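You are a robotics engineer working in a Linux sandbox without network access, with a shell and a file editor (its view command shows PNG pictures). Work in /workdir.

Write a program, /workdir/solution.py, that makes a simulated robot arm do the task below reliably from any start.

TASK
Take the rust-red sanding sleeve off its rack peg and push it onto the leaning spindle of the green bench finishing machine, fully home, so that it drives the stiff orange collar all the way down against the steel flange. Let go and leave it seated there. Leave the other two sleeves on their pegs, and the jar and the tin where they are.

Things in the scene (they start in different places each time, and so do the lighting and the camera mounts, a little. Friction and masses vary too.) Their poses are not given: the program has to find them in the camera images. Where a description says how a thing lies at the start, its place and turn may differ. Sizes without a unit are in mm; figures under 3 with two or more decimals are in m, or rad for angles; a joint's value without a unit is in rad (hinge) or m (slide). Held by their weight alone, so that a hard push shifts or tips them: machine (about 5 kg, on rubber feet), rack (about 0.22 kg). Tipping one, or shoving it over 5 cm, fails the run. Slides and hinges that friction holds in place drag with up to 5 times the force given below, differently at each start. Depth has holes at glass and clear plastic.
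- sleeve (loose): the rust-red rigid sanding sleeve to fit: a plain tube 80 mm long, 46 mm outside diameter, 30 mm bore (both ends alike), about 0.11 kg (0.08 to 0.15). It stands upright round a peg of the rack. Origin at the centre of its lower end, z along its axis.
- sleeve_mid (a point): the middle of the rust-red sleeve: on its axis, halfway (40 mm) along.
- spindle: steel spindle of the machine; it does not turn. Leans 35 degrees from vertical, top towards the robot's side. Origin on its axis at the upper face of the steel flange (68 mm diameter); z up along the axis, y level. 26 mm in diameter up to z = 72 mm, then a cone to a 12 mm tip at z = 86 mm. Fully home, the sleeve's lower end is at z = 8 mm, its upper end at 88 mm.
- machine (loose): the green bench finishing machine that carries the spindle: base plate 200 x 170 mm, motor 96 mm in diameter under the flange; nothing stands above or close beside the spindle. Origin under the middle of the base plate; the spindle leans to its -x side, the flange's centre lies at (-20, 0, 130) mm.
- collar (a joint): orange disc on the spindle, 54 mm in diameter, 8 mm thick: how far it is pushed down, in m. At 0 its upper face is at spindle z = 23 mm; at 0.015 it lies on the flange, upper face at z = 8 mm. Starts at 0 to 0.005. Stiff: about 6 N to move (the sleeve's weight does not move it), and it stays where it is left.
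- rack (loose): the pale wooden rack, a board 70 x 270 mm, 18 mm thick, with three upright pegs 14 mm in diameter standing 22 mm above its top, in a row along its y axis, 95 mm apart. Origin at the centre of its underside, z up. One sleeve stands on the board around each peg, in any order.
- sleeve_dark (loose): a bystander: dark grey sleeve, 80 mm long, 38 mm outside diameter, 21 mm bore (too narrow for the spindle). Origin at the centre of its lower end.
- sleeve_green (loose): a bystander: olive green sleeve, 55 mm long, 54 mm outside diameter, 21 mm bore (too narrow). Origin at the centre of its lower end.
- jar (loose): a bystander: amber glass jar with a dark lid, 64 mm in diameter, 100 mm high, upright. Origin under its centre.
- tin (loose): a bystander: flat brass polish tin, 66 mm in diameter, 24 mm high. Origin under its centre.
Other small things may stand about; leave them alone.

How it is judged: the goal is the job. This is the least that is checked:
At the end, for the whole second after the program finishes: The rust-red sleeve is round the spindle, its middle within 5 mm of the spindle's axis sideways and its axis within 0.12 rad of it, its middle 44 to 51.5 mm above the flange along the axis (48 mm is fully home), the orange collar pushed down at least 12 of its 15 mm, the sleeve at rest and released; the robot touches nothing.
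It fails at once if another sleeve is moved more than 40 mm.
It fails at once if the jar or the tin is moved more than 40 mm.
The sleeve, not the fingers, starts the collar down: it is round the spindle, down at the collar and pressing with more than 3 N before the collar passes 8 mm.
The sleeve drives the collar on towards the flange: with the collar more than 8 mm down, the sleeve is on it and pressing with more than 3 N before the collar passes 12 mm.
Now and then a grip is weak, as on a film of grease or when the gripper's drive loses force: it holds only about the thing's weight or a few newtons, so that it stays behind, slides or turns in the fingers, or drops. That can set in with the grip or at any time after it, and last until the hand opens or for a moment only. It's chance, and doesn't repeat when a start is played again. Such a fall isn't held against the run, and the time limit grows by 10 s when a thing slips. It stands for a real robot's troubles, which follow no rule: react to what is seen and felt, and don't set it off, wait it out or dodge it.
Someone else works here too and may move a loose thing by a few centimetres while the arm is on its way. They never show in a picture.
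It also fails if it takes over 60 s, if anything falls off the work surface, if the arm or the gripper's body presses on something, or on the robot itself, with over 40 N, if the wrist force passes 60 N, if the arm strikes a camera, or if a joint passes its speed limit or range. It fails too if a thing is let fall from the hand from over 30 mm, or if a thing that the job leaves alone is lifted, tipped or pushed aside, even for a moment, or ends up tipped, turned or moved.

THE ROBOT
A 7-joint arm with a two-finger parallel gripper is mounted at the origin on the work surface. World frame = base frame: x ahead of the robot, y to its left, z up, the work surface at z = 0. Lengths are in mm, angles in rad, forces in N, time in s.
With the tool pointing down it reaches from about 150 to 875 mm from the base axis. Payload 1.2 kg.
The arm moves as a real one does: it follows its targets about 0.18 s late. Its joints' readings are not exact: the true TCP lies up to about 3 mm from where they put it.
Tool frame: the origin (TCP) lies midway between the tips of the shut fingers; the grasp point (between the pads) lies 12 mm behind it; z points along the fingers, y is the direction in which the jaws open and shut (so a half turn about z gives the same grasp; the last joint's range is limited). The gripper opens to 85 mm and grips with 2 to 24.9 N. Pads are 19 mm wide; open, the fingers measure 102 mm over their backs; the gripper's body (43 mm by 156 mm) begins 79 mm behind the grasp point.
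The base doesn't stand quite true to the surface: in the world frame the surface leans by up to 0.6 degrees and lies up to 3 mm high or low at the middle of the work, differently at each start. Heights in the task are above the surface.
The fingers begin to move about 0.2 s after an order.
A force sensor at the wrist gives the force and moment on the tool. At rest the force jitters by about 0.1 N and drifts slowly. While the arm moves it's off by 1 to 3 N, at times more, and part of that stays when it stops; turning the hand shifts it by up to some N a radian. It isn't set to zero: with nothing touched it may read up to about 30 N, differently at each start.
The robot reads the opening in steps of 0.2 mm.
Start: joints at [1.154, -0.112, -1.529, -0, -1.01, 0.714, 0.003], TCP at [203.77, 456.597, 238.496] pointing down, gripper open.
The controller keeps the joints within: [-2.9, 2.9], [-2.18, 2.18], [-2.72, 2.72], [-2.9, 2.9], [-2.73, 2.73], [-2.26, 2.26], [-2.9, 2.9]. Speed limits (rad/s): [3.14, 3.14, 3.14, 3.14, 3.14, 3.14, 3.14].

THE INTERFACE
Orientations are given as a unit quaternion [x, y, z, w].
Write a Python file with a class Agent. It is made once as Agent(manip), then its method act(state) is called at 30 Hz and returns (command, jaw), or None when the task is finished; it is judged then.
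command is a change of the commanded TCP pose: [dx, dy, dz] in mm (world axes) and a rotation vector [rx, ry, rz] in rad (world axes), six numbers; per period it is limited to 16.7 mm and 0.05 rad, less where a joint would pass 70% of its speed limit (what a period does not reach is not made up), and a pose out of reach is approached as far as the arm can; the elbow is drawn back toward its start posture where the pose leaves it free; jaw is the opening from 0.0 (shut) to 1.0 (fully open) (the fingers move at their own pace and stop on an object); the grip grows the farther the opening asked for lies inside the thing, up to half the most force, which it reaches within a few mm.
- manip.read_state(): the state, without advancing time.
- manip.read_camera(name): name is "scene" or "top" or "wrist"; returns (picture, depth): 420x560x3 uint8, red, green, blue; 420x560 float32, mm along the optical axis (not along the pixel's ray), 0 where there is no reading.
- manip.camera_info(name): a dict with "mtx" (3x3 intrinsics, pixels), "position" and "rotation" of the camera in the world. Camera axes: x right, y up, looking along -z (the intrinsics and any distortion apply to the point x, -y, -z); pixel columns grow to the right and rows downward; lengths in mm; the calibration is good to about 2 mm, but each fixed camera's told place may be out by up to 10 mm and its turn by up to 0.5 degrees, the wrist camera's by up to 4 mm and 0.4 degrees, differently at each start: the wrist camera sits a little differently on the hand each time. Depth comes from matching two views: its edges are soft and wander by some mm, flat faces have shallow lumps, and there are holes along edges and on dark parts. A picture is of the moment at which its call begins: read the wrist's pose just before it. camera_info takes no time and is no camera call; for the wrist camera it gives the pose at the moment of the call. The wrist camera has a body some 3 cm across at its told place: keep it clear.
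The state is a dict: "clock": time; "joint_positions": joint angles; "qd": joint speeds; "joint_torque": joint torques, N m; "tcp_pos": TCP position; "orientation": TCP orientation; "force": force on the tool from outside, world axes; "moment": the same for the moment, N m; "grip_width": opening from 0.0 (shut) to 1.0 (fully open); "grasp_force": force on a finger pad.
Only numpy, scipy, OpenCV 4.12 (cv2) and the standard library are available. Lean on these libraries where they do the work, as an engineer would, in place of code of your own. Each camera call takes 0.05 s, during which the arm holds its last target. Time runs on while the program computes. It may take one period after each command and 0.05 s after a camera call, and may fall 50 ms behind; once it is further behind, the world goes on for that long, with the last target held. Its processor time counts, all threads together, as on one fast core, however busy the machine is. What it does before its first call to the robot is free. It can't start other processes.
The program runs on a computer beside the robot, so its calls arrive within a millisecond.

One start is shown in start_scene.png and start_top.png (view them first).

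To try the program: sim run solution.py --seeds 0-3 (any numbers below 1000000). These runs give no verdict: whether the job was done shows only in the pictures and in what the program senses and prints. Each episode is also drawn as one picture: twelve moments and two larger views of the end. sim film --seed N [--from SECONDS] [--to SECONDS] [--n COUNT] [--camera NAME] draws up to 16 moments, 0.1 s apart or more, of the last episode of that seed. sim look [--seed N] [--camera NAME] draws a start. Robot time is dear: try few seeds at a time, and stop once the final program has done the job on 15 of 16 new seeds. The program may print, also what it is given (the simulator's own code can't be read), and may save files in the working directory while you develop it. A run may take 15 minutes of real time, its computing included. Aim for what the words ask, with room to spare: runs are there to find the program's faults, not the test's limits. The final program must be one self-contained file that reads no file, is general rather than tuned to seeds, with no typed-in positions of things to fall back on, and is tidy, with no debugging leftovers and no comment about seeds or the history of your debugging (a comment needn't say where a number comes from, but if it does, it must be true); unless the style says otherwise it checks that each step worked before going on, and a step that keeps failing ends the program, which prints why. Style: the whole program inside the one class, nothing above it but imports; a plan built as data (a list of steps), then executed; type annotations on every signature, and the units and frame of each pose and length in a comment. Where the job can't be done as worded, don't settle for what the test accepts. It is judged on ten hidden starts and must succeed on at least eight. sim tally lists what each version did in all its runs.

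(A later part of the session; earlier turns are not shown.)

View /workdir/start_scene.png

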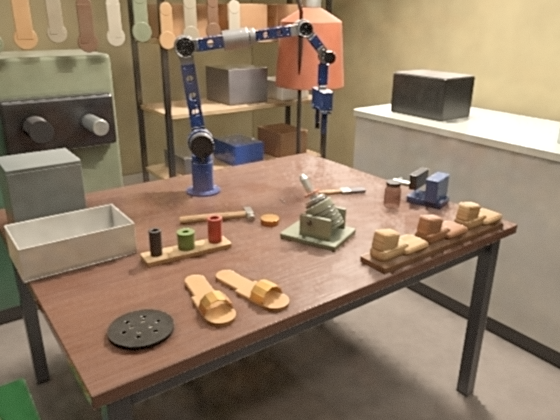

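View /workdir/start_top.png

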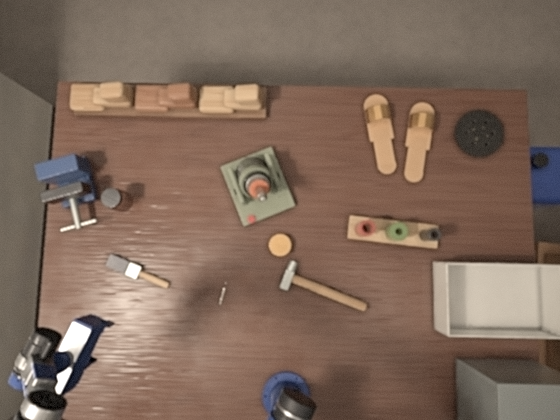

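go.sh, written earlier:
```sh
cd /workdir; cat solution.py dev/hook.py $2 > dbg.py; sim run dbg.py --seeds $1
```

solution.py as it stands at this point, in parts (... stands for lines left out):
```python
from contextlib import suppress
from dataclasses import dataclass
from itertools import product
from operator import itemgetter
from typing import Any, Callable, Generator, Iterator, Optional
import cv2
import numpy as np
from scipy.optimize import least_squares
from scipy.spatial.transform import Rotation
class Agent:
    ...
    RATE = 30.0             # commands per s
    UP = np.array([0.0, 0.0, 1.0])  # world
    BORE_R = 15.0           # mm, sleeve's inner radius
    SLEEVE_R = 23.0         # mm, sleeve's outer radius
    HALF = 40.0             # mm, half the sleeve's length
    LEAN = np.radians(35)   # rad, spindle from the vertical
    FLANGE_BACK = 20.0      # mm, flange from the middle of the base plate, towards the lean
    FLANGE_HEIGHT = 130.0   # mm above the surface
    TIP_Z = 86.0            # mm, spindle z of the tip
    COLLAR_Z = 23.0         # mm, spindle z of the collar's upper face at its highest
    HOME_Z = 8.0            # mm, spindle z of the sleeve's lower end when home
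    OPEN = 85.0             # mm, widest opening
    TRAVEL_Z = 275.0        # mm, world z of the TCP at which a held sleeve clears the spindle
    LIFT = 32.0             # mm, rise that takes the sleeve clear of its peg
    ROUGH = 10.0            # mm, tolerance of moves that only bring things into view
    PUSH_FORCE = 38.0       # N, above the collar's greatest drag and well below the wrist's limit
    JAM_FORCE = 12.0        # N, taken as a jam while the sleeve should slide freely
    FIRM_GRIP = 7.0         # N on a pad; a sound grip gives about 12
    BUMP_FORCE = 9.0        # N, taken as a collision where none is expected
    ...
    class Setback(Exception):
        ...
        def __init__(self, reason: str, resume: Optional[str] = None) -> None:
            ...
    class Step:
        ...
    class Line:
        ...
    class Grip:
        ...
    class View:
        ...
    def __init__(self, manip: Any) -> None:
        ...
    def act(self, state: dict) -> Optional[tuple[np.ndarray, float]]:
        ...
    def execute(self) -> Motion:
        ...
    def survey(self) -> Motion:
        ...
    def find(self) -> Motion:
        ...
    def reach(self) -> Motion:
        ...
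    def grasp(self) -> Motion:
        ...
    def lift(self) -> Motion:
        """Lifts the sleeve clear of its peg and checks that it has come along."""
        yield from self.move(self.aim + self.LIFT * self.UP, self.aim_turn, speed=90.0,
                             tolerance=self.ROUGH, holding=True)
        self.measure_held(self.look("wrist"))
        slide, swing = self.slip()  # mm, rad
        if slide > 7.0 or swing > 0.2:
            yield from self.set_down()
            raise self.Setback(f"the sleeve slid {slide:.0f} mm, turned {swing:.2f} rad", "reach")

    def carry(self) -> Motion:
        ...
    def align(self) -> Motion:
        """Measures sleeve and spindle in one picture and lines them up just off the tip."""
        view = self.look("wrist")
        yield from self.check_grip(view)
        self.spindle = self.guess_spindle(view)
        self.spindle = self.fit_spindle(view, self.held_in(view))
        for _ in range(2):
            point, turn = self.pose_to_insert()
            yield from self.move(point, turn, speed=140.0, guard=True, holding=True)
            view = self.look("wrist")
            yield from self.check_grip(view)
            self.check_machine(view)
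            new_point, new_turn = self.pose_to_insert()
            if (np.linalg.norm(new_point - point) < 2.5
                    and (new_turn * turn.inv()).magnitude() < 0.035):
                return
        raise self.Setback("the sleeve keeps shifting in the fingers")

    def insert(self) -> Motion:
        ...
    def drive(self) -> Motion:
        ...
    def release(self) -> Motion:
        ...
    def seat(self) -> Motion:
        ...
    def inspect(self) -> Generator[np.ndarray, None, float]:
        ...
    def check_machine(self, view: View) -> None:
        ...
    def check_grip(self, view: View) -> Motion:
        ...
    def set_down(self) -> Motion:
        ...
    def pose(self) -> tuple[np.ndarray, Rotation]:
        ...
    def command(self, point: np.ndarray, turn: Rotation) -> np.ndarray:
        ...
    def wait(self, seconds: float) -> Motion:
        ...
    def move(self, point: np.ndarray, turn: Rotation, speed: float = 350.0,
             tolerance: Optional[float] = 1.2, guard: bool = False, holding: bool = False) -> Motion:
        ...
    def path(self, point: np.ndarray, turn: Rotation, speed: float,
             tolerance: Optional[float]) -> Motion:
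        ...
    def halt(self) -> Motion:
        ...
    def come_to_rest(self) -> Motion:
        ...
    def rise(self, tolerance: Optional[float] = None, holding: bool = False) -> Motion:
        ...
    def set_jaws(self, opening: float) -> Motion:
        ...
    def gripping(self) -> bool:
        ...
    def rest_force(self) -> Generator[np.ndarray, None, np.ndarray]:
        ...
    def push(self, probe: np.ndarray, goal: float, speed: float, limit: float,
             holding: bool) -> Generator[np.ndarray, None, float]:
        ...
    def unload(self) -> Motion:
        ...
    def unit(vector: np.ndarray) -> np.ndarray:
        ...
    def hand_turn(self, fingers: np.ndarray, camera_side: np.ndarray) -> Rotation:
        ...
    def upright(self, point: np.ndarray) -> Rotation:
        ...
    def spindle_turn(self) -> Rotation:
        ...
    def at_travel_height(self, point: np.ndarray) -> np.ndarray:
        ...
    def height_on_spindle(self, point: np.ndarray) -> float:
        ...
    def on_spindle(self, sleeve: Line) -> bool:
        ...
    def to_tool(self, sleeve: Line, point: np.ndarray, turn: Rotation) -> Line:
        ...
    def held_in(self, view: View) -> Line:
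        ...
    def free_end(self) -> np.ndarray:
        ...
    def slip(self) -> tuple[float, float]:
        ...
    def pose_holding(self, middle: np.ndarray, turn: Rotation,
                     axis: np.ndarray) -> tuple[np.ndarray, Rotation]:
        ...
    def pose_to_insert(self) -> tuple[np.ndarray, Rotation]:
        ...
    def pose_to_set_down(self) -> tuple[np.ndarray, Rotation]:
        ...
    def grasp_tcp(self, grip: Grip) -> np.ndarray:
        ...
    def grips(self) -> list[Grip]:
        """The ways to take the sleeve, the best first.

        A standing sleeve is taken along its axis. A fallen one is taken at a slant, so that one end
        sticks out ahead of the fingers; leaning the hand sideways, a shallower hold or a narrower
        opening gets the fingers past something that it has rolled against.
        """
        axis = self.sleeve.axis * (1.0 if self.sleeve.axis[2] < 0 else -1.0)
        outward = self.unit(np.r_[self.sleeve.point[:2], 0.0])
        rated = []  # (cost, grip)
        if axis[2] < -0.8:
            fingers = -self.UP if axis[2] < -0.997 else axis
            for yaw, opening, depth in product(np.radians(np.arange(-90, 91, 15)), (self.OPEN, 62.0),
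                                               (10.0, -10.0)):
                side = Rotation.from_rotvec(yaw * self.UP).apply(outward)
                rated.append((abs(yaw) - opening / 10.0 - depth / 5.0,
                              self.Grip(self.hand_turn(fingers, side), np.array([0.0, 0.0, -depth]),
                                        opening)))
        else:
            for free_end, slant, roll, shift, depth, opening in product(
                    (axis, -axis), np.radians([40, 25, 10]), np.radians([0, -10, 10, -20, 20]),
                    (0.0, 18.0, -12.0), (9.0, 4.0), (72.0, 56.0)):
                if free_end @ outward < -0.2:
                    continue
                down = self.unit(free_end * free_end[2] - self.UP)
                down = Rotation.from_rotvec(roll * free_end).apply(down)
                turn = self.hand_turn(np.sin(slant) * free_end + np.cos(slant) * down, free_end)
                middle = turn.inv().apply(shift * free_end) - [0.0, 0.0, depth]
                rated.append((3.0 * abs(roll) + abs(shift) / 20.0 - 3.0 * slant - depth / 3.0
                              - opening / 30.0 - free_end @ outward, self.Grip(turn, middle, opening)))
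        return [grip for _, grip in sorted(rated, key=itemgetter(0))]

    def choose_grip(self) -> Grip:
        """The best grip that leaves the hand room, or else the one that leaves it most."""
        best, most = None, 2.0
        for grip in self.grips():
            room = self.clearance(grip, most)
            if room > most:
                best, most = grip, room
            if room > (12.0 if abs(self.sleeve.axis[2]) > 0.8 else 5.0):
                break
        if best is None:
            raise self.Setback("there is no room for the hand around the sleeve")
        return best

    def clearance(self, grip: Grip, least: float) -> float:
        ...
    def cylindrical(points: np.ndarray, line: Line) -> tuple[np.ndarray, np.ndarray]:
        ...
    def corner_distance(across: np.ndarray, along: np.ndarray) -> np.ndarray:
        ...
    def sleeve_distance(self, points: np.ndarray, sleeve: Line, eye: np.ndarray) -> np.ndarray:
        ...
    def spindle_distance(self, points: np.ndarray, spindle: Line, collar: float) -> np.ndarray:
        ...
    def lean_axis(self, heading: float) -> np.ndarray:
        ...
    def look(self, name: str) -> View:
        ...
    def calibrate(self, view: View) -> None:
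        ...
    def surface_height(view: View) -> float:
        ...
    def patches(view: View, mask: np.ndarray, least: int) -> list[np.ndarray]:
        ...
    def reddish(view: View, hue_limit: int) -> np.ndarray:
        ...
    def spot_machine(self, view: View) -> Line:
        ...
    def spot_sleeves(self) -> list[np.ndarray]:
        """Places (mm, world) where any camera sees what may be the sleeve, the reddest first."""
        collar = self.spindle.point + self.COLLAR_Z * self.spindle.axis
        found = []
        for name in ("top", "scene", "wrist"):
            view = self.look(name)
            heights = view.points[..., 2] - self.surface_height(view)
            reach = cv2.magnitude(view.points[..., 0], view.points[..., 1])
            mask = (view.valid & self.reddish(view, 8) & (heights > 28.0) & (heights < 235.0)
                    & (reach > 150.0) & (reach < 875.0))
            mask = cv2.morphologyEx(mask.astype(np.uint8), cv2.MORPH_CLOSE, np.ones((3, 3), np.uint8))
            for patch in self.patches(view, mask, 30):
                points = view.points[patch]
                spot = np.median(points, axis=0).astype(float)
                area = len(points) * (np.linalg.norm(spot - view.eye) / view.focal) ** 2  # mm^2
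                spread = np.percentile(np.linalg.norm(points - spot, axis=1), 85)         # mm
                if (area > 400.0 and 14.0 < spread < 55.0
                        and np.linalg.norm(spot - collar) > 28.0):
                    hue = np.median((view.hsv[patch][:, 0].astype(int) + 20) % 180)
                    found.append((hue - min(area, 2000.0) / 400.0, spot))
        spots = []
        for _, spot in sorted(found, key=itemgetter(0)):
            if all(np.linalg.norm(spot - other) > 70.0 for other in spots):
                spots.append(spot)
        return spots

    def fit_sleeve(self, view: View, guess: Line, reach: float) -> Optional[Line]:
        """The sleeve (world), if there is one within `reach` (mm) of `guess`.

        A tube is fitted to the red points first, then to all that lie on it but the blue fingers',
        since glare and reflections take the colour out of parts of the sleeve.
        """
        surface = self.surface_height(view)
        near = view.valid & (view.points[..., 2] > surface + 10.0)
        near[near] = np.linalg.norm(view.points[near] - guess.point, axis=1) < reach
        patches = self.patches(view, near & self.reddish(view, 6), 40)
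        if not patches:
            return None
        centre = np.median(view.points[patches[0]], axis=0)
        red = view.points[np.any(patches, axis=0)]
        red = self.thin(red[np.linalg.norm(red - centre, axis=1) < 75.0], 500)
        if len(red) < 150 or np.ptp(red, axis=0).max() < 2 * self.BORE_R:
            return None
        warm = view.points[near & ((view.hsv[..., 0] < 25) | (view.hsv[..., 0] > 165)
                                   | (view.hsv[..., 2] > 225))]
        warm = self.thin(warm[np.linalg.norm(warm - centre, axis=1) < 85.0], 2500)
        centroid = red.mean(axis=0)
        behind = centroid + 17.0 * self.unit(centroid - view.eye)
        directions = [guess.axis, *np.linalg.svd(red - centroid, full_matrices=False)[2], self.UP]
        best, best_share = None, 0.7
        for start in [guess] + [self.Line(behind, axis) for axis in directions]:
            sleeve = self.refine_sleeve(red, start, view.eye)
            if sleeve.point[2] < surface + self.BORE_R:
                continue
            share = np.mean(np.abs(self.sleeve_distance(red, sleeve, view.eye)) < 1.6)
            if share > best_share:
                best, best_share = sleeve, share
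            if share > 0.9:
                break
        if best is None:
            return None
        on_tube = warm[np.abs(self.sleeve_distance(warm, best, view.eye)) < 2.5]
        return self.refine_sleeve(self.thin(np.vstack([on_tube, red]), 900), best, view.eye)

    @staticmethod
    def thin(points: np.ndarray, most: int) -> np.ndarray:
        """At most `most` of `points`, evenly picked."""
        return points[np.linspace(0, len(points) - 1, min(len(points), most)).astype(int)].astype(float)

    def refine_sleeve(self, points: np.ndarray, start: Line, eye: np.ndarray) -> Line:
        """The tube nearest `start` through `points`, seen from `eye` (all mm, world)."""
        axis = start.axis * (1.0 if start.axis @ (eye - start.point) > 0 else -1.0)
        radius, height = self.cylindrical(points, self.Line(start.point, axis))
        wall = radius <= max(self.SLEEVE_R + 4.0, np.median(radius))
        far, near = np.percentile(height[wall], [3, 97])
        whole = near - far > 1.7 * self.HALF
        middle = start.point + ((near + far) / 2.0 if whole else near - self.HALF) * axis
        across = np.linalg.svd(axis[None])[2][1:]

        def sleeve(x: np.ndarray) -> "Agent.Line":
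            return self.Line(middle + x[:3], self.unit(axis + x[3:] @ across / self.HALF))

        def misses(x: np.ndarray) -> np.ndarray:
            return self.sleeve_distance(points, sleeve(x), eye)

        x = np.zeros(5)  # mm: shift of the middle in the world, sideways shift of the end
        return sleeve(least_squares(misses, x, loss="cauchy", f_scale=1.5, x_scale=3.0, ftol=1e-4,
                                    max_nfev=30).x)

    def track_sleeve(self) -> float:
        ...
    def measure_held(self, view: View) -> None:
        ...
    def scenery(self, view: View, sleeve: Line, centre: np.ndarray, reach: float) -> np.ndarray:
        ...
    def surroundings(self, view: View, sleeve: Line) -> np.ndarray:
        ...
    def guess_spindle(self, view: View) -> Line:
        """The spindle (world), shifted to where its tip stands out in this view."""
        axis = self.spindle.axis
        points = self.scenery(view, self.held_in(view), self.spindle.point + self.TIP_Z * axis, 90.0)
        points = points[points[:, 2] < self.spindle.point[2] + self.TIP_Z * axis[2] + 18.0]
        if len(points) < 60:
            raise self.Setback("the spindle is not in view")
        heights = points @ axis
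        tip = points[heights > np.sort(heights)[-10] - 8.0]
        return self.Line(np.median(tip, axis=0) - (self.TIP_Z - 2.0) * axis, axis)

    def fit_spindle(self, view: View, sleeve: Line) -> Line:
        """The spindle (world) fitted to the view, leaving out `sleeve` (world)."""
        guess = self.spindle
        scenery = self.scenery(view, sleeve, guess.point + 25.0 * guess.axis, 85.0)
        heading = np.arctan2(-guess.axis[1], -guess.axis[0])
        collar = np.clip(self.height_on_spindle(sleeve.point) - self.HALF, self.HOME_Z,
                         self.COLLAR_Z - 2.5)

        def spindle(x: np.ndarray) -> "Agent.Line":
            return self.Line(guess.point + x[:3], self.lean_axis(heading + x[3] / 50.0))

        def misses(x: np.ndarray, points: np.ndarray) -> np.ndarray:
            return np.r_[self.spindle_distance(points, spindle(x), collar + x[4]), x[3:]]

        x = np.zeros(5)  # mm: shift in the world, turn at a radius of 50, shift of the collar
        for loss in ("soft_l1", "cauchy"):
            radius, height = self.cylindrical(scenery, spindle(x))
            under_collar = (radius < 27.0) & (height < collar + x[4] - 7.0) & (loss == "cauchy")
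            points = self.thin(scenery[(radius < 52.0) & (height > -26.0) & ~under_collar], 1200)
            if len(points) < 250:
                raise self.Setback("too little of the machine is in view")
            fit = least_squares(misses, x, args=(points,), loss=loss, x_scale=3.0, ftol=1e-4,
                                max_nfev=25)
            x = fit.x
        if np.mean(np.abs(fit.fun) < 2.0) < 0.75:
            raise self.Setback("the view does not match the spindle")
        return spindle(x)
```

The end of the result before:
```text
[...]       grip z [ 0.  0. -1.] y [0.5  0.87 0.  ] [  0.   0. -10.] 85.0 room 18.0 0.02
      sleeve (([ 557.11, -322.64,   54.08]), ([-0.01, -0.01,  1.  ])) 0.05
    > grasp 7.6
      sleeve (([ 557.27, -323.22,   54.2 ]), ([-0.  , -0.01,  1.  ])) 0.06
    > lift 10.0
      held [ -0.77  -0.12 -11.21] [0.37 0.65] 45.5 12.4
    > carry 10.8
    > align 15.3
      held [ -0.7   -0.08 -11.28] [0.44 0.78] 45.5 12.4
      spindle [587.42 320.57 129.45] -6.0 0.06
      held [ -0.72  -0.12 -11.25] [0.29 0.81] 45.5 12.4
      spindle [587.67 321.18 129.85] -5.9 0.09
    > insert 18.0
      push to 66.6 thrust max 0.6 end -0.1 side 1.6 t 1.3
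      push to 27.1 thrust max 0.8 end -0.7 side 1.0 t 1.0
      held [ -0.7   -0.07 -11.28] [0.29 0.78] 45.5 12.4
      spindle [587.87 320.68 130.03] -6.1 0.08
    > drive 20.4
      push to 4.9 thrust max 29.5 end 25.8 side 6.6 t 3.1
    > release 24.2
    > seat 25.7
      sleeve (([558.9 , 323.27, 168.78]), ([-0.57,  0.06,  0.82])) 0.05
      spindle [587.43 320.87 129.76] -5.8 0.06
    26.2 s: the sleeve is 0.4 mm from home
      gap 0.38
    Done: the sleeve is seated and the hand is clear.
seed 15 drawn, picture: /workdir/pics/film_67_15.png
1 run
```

```bash
cd /workdir; python3 - <<'E'
exec(open('dev/ed.py').read())
between("    def refine_sleeve","        across = np.linalg.svd",'''    def refine_sleeve(self, points: np.ndarray, start: Line, view: View) -> Line:
        """The tube (world) nearest `start` through `points` (mm, world).

        It is placed by one end: the one that faces the camera or, seen from the side, the one that
        is higher in the picture, where the hand hides nothing.
        """
        facing = start.axis @ self.unit(view.eye - start.point)
        sign = facing if abs(facing) > 0.55 else start.axis @ view.turn.apply([-1.0, 0.0, 0.3])
        axis = start.axis * np.copysign(1.0, sign)
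        radius, height = self.cylindrical(points, self.Line(start.point, axis))
        wall = radius <= max(self.SLEEVE_R + 4.0, np.median(radius))
        end = np.percentile(height[wall], 98) + (0.0 if abs(facing) > 0.55 else 2.0)  # mm
        middle = start.point + (end - self.HALF) * axis
''')
rep("self.sleeve_distance(points, sleeve(x), eye)","self.sleeve_distance(points, sleeve(x), view.eye)")
rep("self.refine_sleeve(red, start, view.eye)","self.refine_sleeve(red, start, view)")
rep("900), best, view.eye)","900), best, view)")
rep("if slide > 7.0 or","if slide > 9.0 or")
rep('''        rated = []  # (cost, grip)
''','''        rated = []  # (cost, grip); yaw, slant and roll in rad, shift, depth and opening in mm
''')
rep("        best, most = None, 2.0\n","        best, most = None, 2.0  # mm, the least room that will do\n")
rep("        collar = self.spindle.point + self.COLLAR_Z * self.spindle.axis\n","        collar = self.spindle.point + self.COLLAR_Z * self.spindle.axis  # mm, world\n")
rep("self.COLLAR_Z - 2.5)\n","self.COLLAR_Z - 2.5)  # mm, spindle z, first guess at its upper face\n")
rep("        return points[np.linspace(0, len(points) - 1, min(len(points), most)).astype(int)].astype(float)","        picks = np.linspace(0, len(points) - 1, min(len(points), most)).astype(int)\n        return points[picks].astype(float)")
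rep('''        """The spindle (world), shifted to where its tip stands out in this view."""
        axis = self.spindle.axis
        points = self.scenery(view, self.held_in(view), self.spindle.point + self.TIP_Z * axis, 90.0)
        points = points[points[:, 2] < self.spindle.point[2] + self.TIP_Z * axis[2] + 18.0]
''','''        """The spindle (world), shifted to where its tip stands out in this view."""
        axis = self.spindle.axis
        expected = self.spindle.point + self.TIP_Z * axis  # mm, world
        points = self.scenery(view, self.held_in(view), expected, 90.0)
        points = points[points[:, 2] < expected[2] + 18.0]
''')
save()
E
bash dev/go.sh 19 dev/F.py | sed 's/array//g'; bash dev/go.sh 20-22 dev/drop.py | sed 's/array//g'
```

```text
seed 19: ran (46.62 s, 0.13 s of it while the program computed)
  peaks (forces smoothed over 0.04 s; joint_speed as a share of its limit): {'wrist_N': 22.64, 'joint_speed': 0.67}
  printed:
    id 3859
    > survey 0.0
      shift [-0.8  -0.31  0.65]
    > find 0.1
      spots [[500.0, -327.0, 67.0]] 0.1
      sleeve (([ 496.4 , -323.81,   56.3 ]), ([-0.02,  0.  ,  1.  ])) 0.08
    > reach 5.5
      grip z [ 0.  0. -1.] y [0.55 0.84 0.  ] [  0.   0. -10.] 85.0 room 23.4 0.03
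      sleeve (([ 495.38, -324.29,   56.46]), ([-0.01,  0.  ,  1.  ])) 0.05
    > grasp 7.9
      sleeve (([ 495.26, -324.  ,   56.63]), ([-0.02, -0.01,  1.  ])) 0.05
    > lift 10.7
      held [  0.42   0.08 -10.49] [-0.41  0.91] 46.6 12.4
    > carry 11.6
    > align 15.5
      held [  0.5   -0.14 -10.62] [-0.33  0.46] 46.6 12.4
      spindle [509.35 143.7  131.32] -5.9 0.07
      held [  0.49  -0.02 -10.59] [-0.39  0.68] 46.6 12.4
      spindle [509.81 144.5  131.38] -5.8 0.06
    > insert 16.8
      push to 83.6 thrust max 1.3 end 0.4 side 1.2 t 0.8
    17.7 s, insert: the sleeve slid out of the fingers
    > release 17.7
    > seat 19.1
      sleeve None 0.01
    19.6 s, seat: the sleeve is not on the spindle
    > find 19.6
      spots [[275.0, 163.0, 41.0]] 0.14
      sleeve (([280.39, 167.54,  22.05]), ([ 0.99, -0.11,  0.01])) 0.14
    > reach 22.3
      grip z [ 0.64 -0.07 -0.76] y [0.11 0.99 0.  ] [ 0.  0. -9.] 72.0 room 9.2 0.11
      sleeve (([280.84, 166.28,  21.89]), ([ 0.99, -0.11,  0.01])) 0.06
    > grasp 26.9
      sleeve (([279.01, 166.76,  21.91]), ([ 0.99, -0.11,  0.01])) 0.05
    > lift 29.2
      held [  1.74  -0.15 -11.08] [-43.92  -0.17] 46.6 12.4
    > carry 30.0
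    > align 32.4
      held [  0.76  -0.11 -10.32] [-43.88  -0.09] 46.6 12.4
      spindle [509.44 142.98 131.18] -5.6 0.05
      held [  1.71  -0.13 -11.12] [-43.85  -0.12] 46.6 12.4
      spindle [510.21 143.16 131.36] -6.9 0.09
    > insert 36.0
      push to 66.3 thrust max 0.9 end -0.2 side 1.0 t 1.3
      push to 27.1 thrust max 0.9 end 0.3 side 1.1 t 1.0
      held [-0.79 -0.11 -8.88] [-43.85  -0.02] 46.6 12.4
      spindle [510.21 143.84 131.19] -7.0 0.08
    > drive 38.5
      push to 4.9 thrust max 23.1 end 23.1 side 6.6 t 2.8
    > release 42.0
    > seat 43.5
      sleeve (([481.03, 148.6 , 169.69]), ([-0.58,  0.06,  0.81])) 0.05
      spindle [510.   144.66 131.43] -5.8 0.08
    45.2 s: the sleeve is 0.1 mm from home
      gap 0.10
    Done: the sleeve is seated and the hand is clear.
seed 19 drawn, picture: /workdir/pics/film_68_19.png
1 run
seed 20: ran (45.95 s, 0.13 s of it while the program computed)
  peaks (forces smoothed over 0.04 s; joint_speed as a share of its limit): {'wrist_N': 23.05, 'joint_speed': 0.42}; upsets: ['machine was moved 26 mm at 28.4 s']
  printed:
    id 10222
    > survey 0.0
      shift [0.69 1.87 2.12]
    > find 0.1
      spots [[483.0, -389.0, 66.0]] 0.13
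      sleeve (([ 459.82, -383.  ,   62.01]), ([-0.01,  0.01,  1.  ])) 0.07
    > reach 5.3
      grip z [ 0.  0. -1.] y [0.64 0.77 0.  ] [  0.   0. -10.] 85.0 room 22.0 0.02
      sleeve (([ 460.09, -384.57,   61.92]), ([-0.01,  0.01,  1.  ])) 0.05
    > grasp 7.4
      sleeve (([ 460.16, -384.92,   61.82]), ([-0.01,  0.  ,  1.  ])) 0.04
    > lift 9.8
      held [ -0.39  -0.07 -10.63] [-0.26  0.5 ] 46.6 12.4
    > carry 10.6
    12.6 s, carry: the sleeve has dropped
    > find 12.6
      spots [[434.0, -411.0, 64.0]] 0.13
      sleeve (([ 434.53, -417.16,   44.27]), ([0.7 , 0.71, 0.01])) 0.08
    > reach 15.1
      grip z [-0.45 -0.45 -0.77] y [ 0.71 -0.7   0.  ] [ 0.  0. -9.] 72.0 room 24.8 0.16
      sleeve (([ 436.84, -416.22,   42.95]), ([-0.7 , -0.71, -0.01])) 0.07
    > grasp 19.0
      sleeve (([ 437.92, -415.  ,   43.2 ]), ([-0.7 , -0.72, -0.01])) 0.06
    > lift 21.3
      held [  0.41  -0.23 -10.74] [-43.81   0.27] 46.6 12.4
    > carry 22.2
    > align 27.2
      held [  0.95  -0.17 -11.43] [-43.88   0.24] 46.6 12.5
      spindle [545.14 268.4  129.51] 10.7 0.07
      held [  0.27  -0.14 -10.8 ] [-43.93   0.09] 46.6 12.5
      spindle [525.07 284.28 129.9 ] 9.8 0.14
    30.0 s, align: the machine has been moved
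    > carry 30.0
    > align 32.2
      held [-1.84 -0.19 -9.07] [-43.84  -0.01] 46.6 12.4
      spindle [523.96 284.23 129.5 ] 10.4 0.07
      held [  0.55  -0.15 -11.05] [-43.8    0.38] 46.6 12.4
      spindle [524.84 283.93 129.97] 9.8 0.1
      held [ -0.11  -0.14 -10.48] [-43.81   0.21] 46.6 12.5
      spindle [524.93 284.01 129.89] 9.8 0.08
    > insert 34.9
      push to 66.6 thrust max 0.8 end -0.2 side 1.0 t 1.2
      push to 27.2 thrust max 0.5 end 0.1 side 2.1 t 1.0
      held [-2.14 -0.13 -8.81] [-43.81   0.16] 46.6 12.5
      spindle [525.   284.26 129.79] 9.9 0.09
    > drive 37.3
      push to 4.9 thrust max 23.6 end 22.9 side 5.1 t 2.9
    > release 41.0
    > seat 42.5
      sleeve (([495.86, 279.88, 168.31]), ([-0.57, -0.1 ,  0.82])) 0.22
      spindle [524.16 284.95 129.87] 10.4 0.08
    44.5 s: the sleeve is -0.0 mm from home
      gap -0.03
    Done: the sleeve is seated and the hand is clear.
seed 21: ran (43.93 s, 0.05 s of it while the program computed)
  peaks (forces smoothed over 0.04 s; joint_speed as a share of its limit): {'wrist_N': 23.44, 'joint_speed': 0.37}
  printed:
    id 5852
    > survey 0.0
      shift [1.64 1.97 1.33]
    > find 0.1
      spots [[562.0, -394.0, 73.0]] 0.14
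      sleeve (([ 550.67, -390.62,   62.91]), ([-0.01,  0.01,  1.  ])) 0.07
    > reach 5.5
      grip z [ 0.  0. -1.] y [0.58 0.82 0.  ] [  0.   0. -10.] 85.0 room 14.0 0.03
      sleeve (([ 550.11, -391.36,   62.71]), ([0.  , 0.01, 1.  ])) 0.04
    > grasp 7.5
      sleeve (([ 550.17, -390.85,   62.59]), ([0.01, 0.01, 1.  ])) 0.06
    > lift 9.8
      held [-0.49 -0.12 20.44] [-0.18 -0.07] 44.9 4.0
    11.9 s, lift: the sleeve slid 31 mm, turned 0.01 rad
    > reach 11.9
      grip z [ 0.  0. -1.] y [0.58 0.82 0.  ] [  0.   0. -10.] 85.0 room 14.4 0.02
      sleeve (([ 550.12, -391.69,   62.77]), ([0.01, 0.01, 1.  ])) 0.06
    > grasp 13.1
      sleeve (([ 550.05, -391.45,   62.64]), ([0.  , 0.01, 1.  ])) 0.06
    > lift 15.9
      held [  0.23  -0.01 -10.21] [ 0.11 -0.58] 44.9 12.4
    > carry 16.8
    18.7 s, carry: the sleeve has dropped
    > find 18.7
      spots [[459.0, -259.0, 48.0]] 0.12
      sleeve (([ 454.77, -259.55,   27.55]), ([ 0.72, -0.69, -0.  ])) 0.08
    > reach 20.9
      grip z [ 0.46 -0.44 -0.77] y [0.69 0.72 0.  ] [ 0.  0. -9.] 72.0 room 9.2 0.07
      sleeve (([ 455.89, -260.15,   27.46]), ([ 0.71, -0.71, -0.  ])) 0.05
    > grasp 23.6
      sleeve (([ 454.99, -258.9 ,   27.27]), ([ 0.71, -0.7 , -0.  ])) 0.06
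    > lift 25.9
      held [  1.73  -0.09 -10.46] [-43.87  -0.73] 46.6 12.4
    > carry 26.7
    > align 30.9
      held [  1.64  -0.15 -10.32] [-43.9   -0.68] 46.6 12.4
      spindle [571.92 297.7  131.24] -6.2 0.08
      held [  1.62  -0.1  -10.36] [-43.8   -0.68] 46.6 12.4
      spindle [573.54 298.33 131.66] -6.6 0.08
    > insert 33.0
      push to 66.5 thrust max 0.7 end -0.4 side 1.3 t 1.3
      push to 27.1 thrust max 1.1 end 0.4 side 2.0 t 1.0
      held [-1.27 -0.14 -7.98] [-43.76  -0.93] 46.6 12.4
      spindle [573.22 298.96 131.03] -6.7 0.08
    > drive 35.5
      push to 4.9 thrust max 23.8 end 23.8 side 4.8 t 3.0
    > release 39.3
    > seat 40.8
      sleeve (([544.35, 301.33, 170.05]), ([-0.57,  0.07,  0.82])) 0.06
      spindle [572.31 299.18 130.96] -6.2 0.1
    42.5 s: the sleeve is 0.1 mm from home
      gap 0.10
    Done: the sleeve is seated and the hand is clear.
seed 22: ran (37.89 s, 0.09 s of it while the program computed)
  peaks (forces smoothed over 0.04 s; joint_speed as a share of its limit): {'wrist_N': 11.76, 'joint_speed': 0.6}
  printed:
    id 3978
    > survey 0.0
      shift [-0.93  2.27 -0.4 ]
    > find 0.1
      spots [[575.0, -302.0, 70.0]] 0.12
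      sleeve (([ 561.85, -305.54,   58.9 ]), ([-0.01,  0.02,  1.  ])) 0.08
    > reach 5.2
      grip z [ 0.  0. -1.] y [0.48 0.88 0.  ] [  0.   0. -10.] 85.0 room 21.8 0.02
      sleeve (([ 561.88, -304.98,   58.49]), ([-0.01,  0.01,  1.  ])) 0.04
    > grasp 7.2
      sleeve (([ 561.57, -304.58,   58.25]), ([-0.,  0.,  1.])) 0.05
    > lift 9.5
      held [  0.39  -0.05 -10.54] [-0.1  -0.04] 45.3 12.4
    > carry 10.4
    13.5 s, carry: the sleeve has dropped
    > find 13.5
      spots [[298.0, 118.0, 71.0]] 0.12
      sleeve (([298.12, 113.92,  47.39]), ([0.21, 0.98, 0.  ])) 0.1
    > reach 16.0
      grip z [ 0.13  0.63 -0.76] y [-0.98  0.21  0.  ] [ 0.  0. -9.] 72.0 room 7.9 0.09
      sleeve (([299.46, 115.22,  47.43]), ([ 0.2 ,  0.98, -0.  ])) 0.04
    > grasp 20.0
      sleeve (([299.  , 113.14,  47.12]), ([0.2 , 0.98, 0.  ])) 0.03
    > lift 22.8
      held [  1.8   -0.16 -10.67] [-43.89   0.3 ] 46.6 12.4
    > carry 23.6
    > align 26.9
      held [  1.83  -0.16 -10.8 ] [-43.8   0.3] 46.6 12.4
      spindle [521.26  49.63 132.  ] 15.3 0.06
      held [  1.9   -0.2  -10.73] [-43.91   0.33] 46.6 12.4
      spindle [521.6   50.52 130.1 ] 15.0 0.08
    > insert 28.9
      push to 66.5 thrust max 1.1 end 0.4 side 1.0 t 1.3
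      push to 27.2 thrust max 0.5 end -0.3 side 1.1 t 1.0
      held [-1.11 -0.18 -8.23] [-43.8    0.28] 46.6 12.4
      spindle [521.16  50.83 129.54] 14.9 0.08
    > drive 31.4
      push to 4.9 thrust max 12.7 end 12.0 side 3.8 t 1.8
    > release 33.2
    > seat 34.8
      sleeve (([493.98,  42.76, 169.63]), ([-0.56, -0.16,  0.81])) 0.05
      spindle [521.05  51.05 130.99] 15.5 0.09
    36.5 s: the sleeve is -0.1 mm from home
      gap -0.11
    Done: the sleeve is seated and the hand is clear.
seed 20 drawn, picture: /workdir/pics/film_71_20.png
seed 21 drawn, picture: /workdir/pics/film_71_21.png
seed 22 drawn, picture: /workdir/pics/film_71_22.png
3 run
```

```bash
cd /workdir; python3 - <<'E'
exec(open('dev/ed.py').read())
rep('''            if (np.linalg.norm(new_point - point) < 2.5
                    and (new_turn * turn.inv()).magnitude() < 0.035):
''','''            aside, along = self.cylindrical(new_point[None], self.Line(point, self.spindle.axis))
            twist = (new_turn * turn.inv()).magnitude()
            if aside[0] < 2.0 and abs(along[0]) < 6.0 and twist < 0.035:  # mm, mm, rad
''')
save()
E
sim run solution.py --seeds 1000-1015
```

```text
seed 1000: ran (28.68 s)
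  peaks (forces smoothed over 0.04 s; joint_speed as a share of its limit): {'wrist_N': 29.71, 'joint_speed': 0.43}; upsets: ['machine was moved 30 mm at 15.5 s']
  printed:
    16.4 s, align: the machine has been moved
    27.3 s: the sleeve is -0.5 mm from home
    Done: the sleeve is seated and the hand is clear.
seed 1001: ran (26.72 s)
  peaks (forces smoothed over 0.04 s; joint_speed as a share of its limit): {'wrist_N': 29.03, 'joint_speed': 0.31}
  printed:
    25.4 s: the sleeve is 0.1 mm from home
    Done: the sleeve is seated and the hand is clear.
seed 1002: ran (22.92 s)
  peaks (forces smoothed over 0.04 s; joint_speed as a share of its limit): {'wrist_N': 25.71, 'joint_speed': 0.28}
  printed:
    21.6 s: the sleeve is 0.2 mm from home
    Done: the sleeve is seated and the hand is clear.
seed 1003: ran (25.78 s)
  peaks (forces smoothed over 0.04 s; joint_speed as a share of its limit): {'wrist_N': 24.21, 'joint_speed': 0.3}; upsets: ['machine was moved 34 mm at 13.6 s']
  printed:
    14.3 s, align: the machine has been moved
    24.4 s: the sleeve is -0.0 mm from home
    Done: the sleeve is seated and the hand is clear.
seed 1004: ran (32.58 s)
  peaks (forces smoothed over 0.04 s; joint_speed as a share of its limit): {'wrist_N': 27.08, 'joint_speed': 0.31}; upsets: ['machine was moved 32 mm at 16.8 s']
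  printed:
    19.6 s, insert: the sleeve stopped 53 mm above the flange
    31.2 s: the sleeve is 0.2 mm from home
    Done: the sleeve is seated and the hand is clear.
seed 1005: ran (26.38 s)
  peaks (forces smoothed over 0.04 s; joint_speed as a share of its limit): {'wrist_N': 25.87, 'joint_speed': 0.3}
  printed:
    25.0 s: the sleeve is 0.1 mm from home
    Done: the sleeve is seated and the hand is clear.
seed 1006: ran (34.4 s)
  peaks (forces smoothed over 0.04 s; joint_speed as a share of its limit): {'wrist_N': 25.3, 'joint_speed': 0.44}; upsets: ['machine was moved 27 mm at 21.2 s']
  printed:
    10.8 s, lift: the sleeve slid 31 mm, turned 0.01 rad
    22.3 s, insert: the sleeve stopped 70 mm above the flange
    33.0 s: the sleeve is -0.1 mm from home
    Done: the sleeve is seated and the hand is clear.
seed 1007: ran (28.98 s)
  peaks (forces smoothed over 0.04 s; joint_speed as a share of its limit): {'wrist_N': 29.53, 'joint_speed': 0.45}; upsets: ['machine was moved 19 mm at 15.8 s']
  printed:
    16.6 s, align: the machine has been moved
    27.6 s: the sleeve is -0.3 mm from home
    Done: the sleeve is seated and the hand is clear.
seed 1008: ran (26.72 s)
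  peaks (forces smoothed over 0.04 s; joint_speed as a share of its limit): {'wrist_N': 26.22, 'joint_speed': 0.31}; upsets: ['machine was moved 19 mm at 14.0 s']
  printed:
    14.6 s, align: the machine has been moved
    25.4 s: the sleeve is -0.5 mm from home
    Done: the sleeve is seated and the hand is clear.
seed 1009: ran (56.82 s, 0.05 s of it while the program computed)
  peaks (forces smoothed over 0.04 s; joint_speed as a share of its limit): {'wrist_N': 23.47, 'joint_speed': 0.72}; upsets: ['machine was moved 32 mm at 15.7 s']
  printed:
    21.2 s, insert: the machine has been moved
    34.1 s, align: the sleeve turned 1.55 rad in the fingers
    55.5 s: the sleeve is -0.0 mm from home
    Done: the sleeve is seated and the hand is clear.
seed 1010: ran (23.75 s)
  peaks (forces smoothed over 0.04 s; joint_speed as a share of its limit): {'wrist_N': 27.7, 'joint_speed': 0.3}
  printed:
    22.4 s: the sleeve is -0.1 mm from home
    Done: the sleeve is seated and the hand is clear.
seed 1011: ran (30.85 s)
  peaks (forces smoothed over 0.04 s; joint_speed as a share of its limit): {'wrist_N': 26.46, 'joint_speed': 0.46}; upsets: ['machine was moved 32 mm at 16.6 s']
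  printed:
    18.7 s, insert: the sleeve stopped 48 mm above the flange
    29.5 s: the sleeve is -0.0 mm from home
    Done: the sleeve is seated and the hand is clear.
seed 1012: ran (22.68 s)
  peaks (forces smoothed over 0.04 s; joint_speed as a share of its limit): {'wrist_N': 24.52, 'joint_speed': 0.31}
  printed:
    21.3 s: the sleeve is 0.1 mm from home
    Done: the sleeve is seated and the hand is clear.
seed 1013: ran (52.58 s)
  peaks (forces smoothed over 0.04 s; joint_speed as a share of its limit): {'wrist_N': 19.23, 'joint_speed': 0.47}; upsets: ['machine was moved 30 mm at 17.8 s']
  printed:
    20.4 s, insert: the sleeve stopped 41 mm above the flange
    30.4 s, align: the sleeve turned 0.69 rad in the fingers
    51.2 s: the sleeve is 0.5 mm from home
    Done: the sleeve is seated and the hand is clear.
seed 1014: ran (25.25 s)
  peaks (forces smoothed over 0.04 s; joint_speed as a share of its limit): {'wrist_N': 27.27, 'joint_speed': 0.3}
  printed:
    23.9 s: the sleeve is -0.0 mm from home
    Done: the sleeve is seated and the hand is clear.
seed 1015: ran (38.1 s)
  peaks (forces smoothed over 0.04 s; joint_speed as a share of its limit): {'wrist_N': 26.14, 'joint_speed': 0.35}; upsets: ['machine was moved 29 mm at 23.9 s']
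  printed:
    12.8 s, lift: the sleeve slid 11 mm, turned 0.01 rad
    26.6 s, insert: the sleeve stopped 57 mm above the flange
    36.8 s: the sleeve is -0.4 mm from home
    Done: the sleeve is seated and the hand is clear.
seed 1000 drawn, picture: /workdir/pics/film_87_1000.png
seed 1001 drawn, picture: /workdir/pics/film_87_1001.png
seed 1002 drawn, picture: /workdir/pics/film_87_1002.png
seed 1003 drawn, picture: /workdir/pics/film_87_1003.png
seed 1004 drawn, picture: /workdir/pics/film_87_1004.png
seed 1005 drawn, picture: /workdir/pics/film_87_1005.png
seed 1006 drawn, picture: /workdir/pics/film_87_1006.png
seed 1007 drawn, picture: /workdir/pics/film_87_1007.png
seed 1008 drawn, picture: /workdir/pics/film_87_1008.png
seed 1009 drawn, picture: /workdir/pics/film_87_1009.png
seed 1010 drawn, picture: /workdir/pics/film_87_1010.png
seed 1011 drawn, picture: /workdir/pics/film_87_1011.png
seed 1012 drawn, picture: /workdir/pics/film_87_1012.png
seed 1013 drawn, picture: /workdir/pics/film_87_1013.png
seed 1014 drawn, picture: /workdir/pics/film_87_1014.png
seed 1015 drawn, picture: /workdir/pics/film_87_1015.png
16 run
```

```bash
cd /workdir; sim film --seed 1009 --from 14.9 --to 17.9 --n 16 --camera wrist; sim film --seed 1013 --from 16.8 --to 19.8 --n 16 --camera wrist; sim film --seed 1009 --from 18 --to 36 --n 16 --camera wrist; ls -t pics | head -3
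```

```text
picture: /workdir/pics/part_1_1009.png
picture: /workdir/pics/part_2_1013.png
picture: /workdir/pics/part_3_1009.png
part_3_1009.png
part_2_1013.png
part_1_1009.png
```

View /workdir/pics/part_1_1009.png

View /workdir/pics/part_2_1013.png

View /workdir/pics/part_3_1009.png

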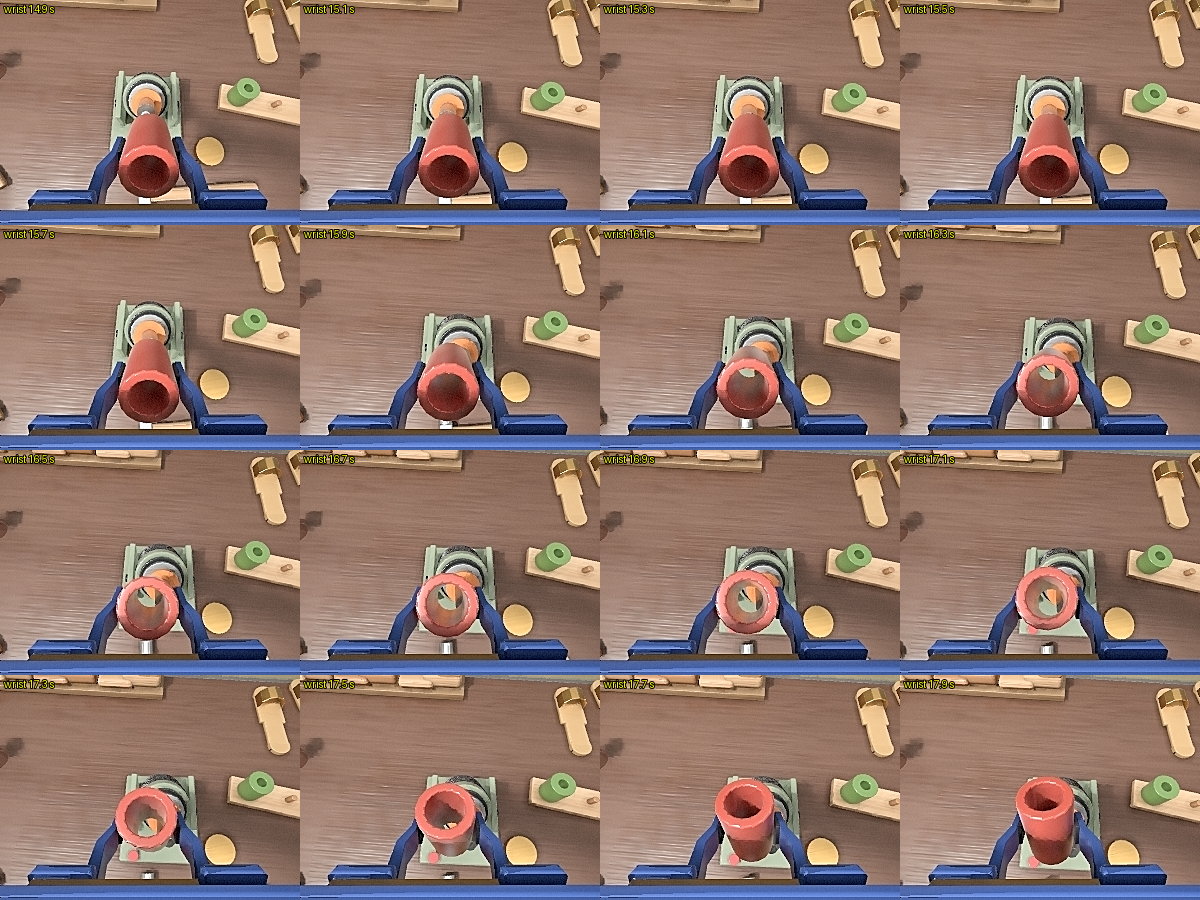

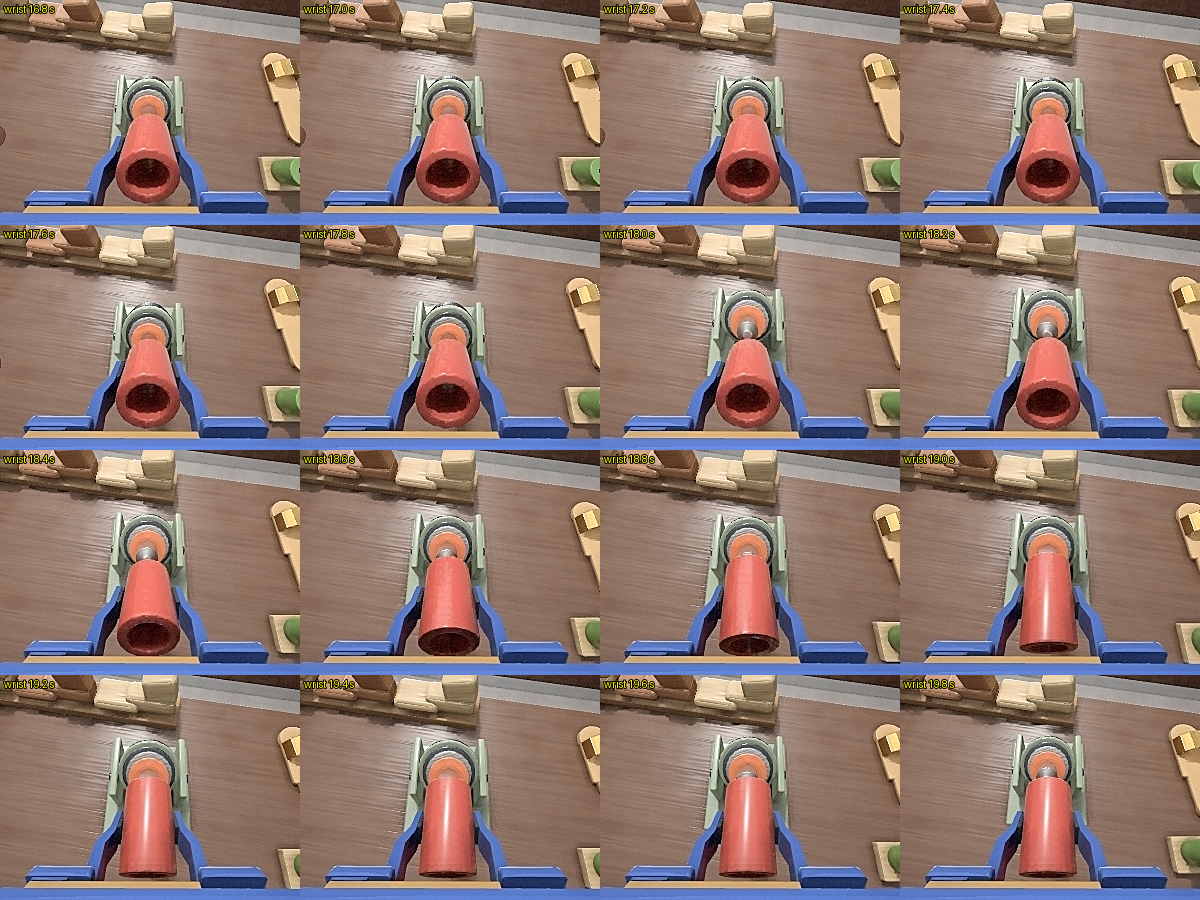

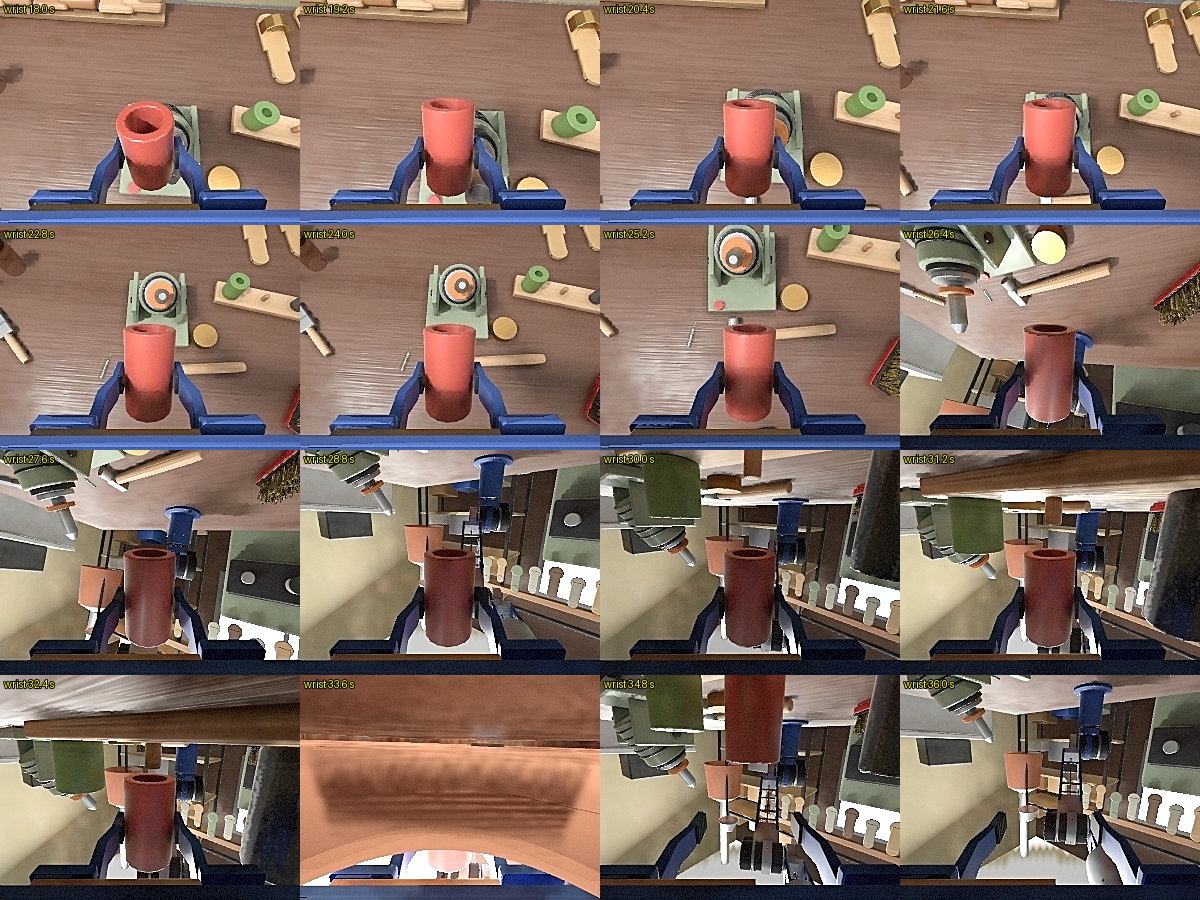

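```bash
cd /workdir; sim film --seed 1006 --from 19.6 --to 22.6 --n 16 --camera wrist
```

View /workdir/pics/part_4_1006.png

```text
picture: /workdir/pics/part_4_1006.png
```

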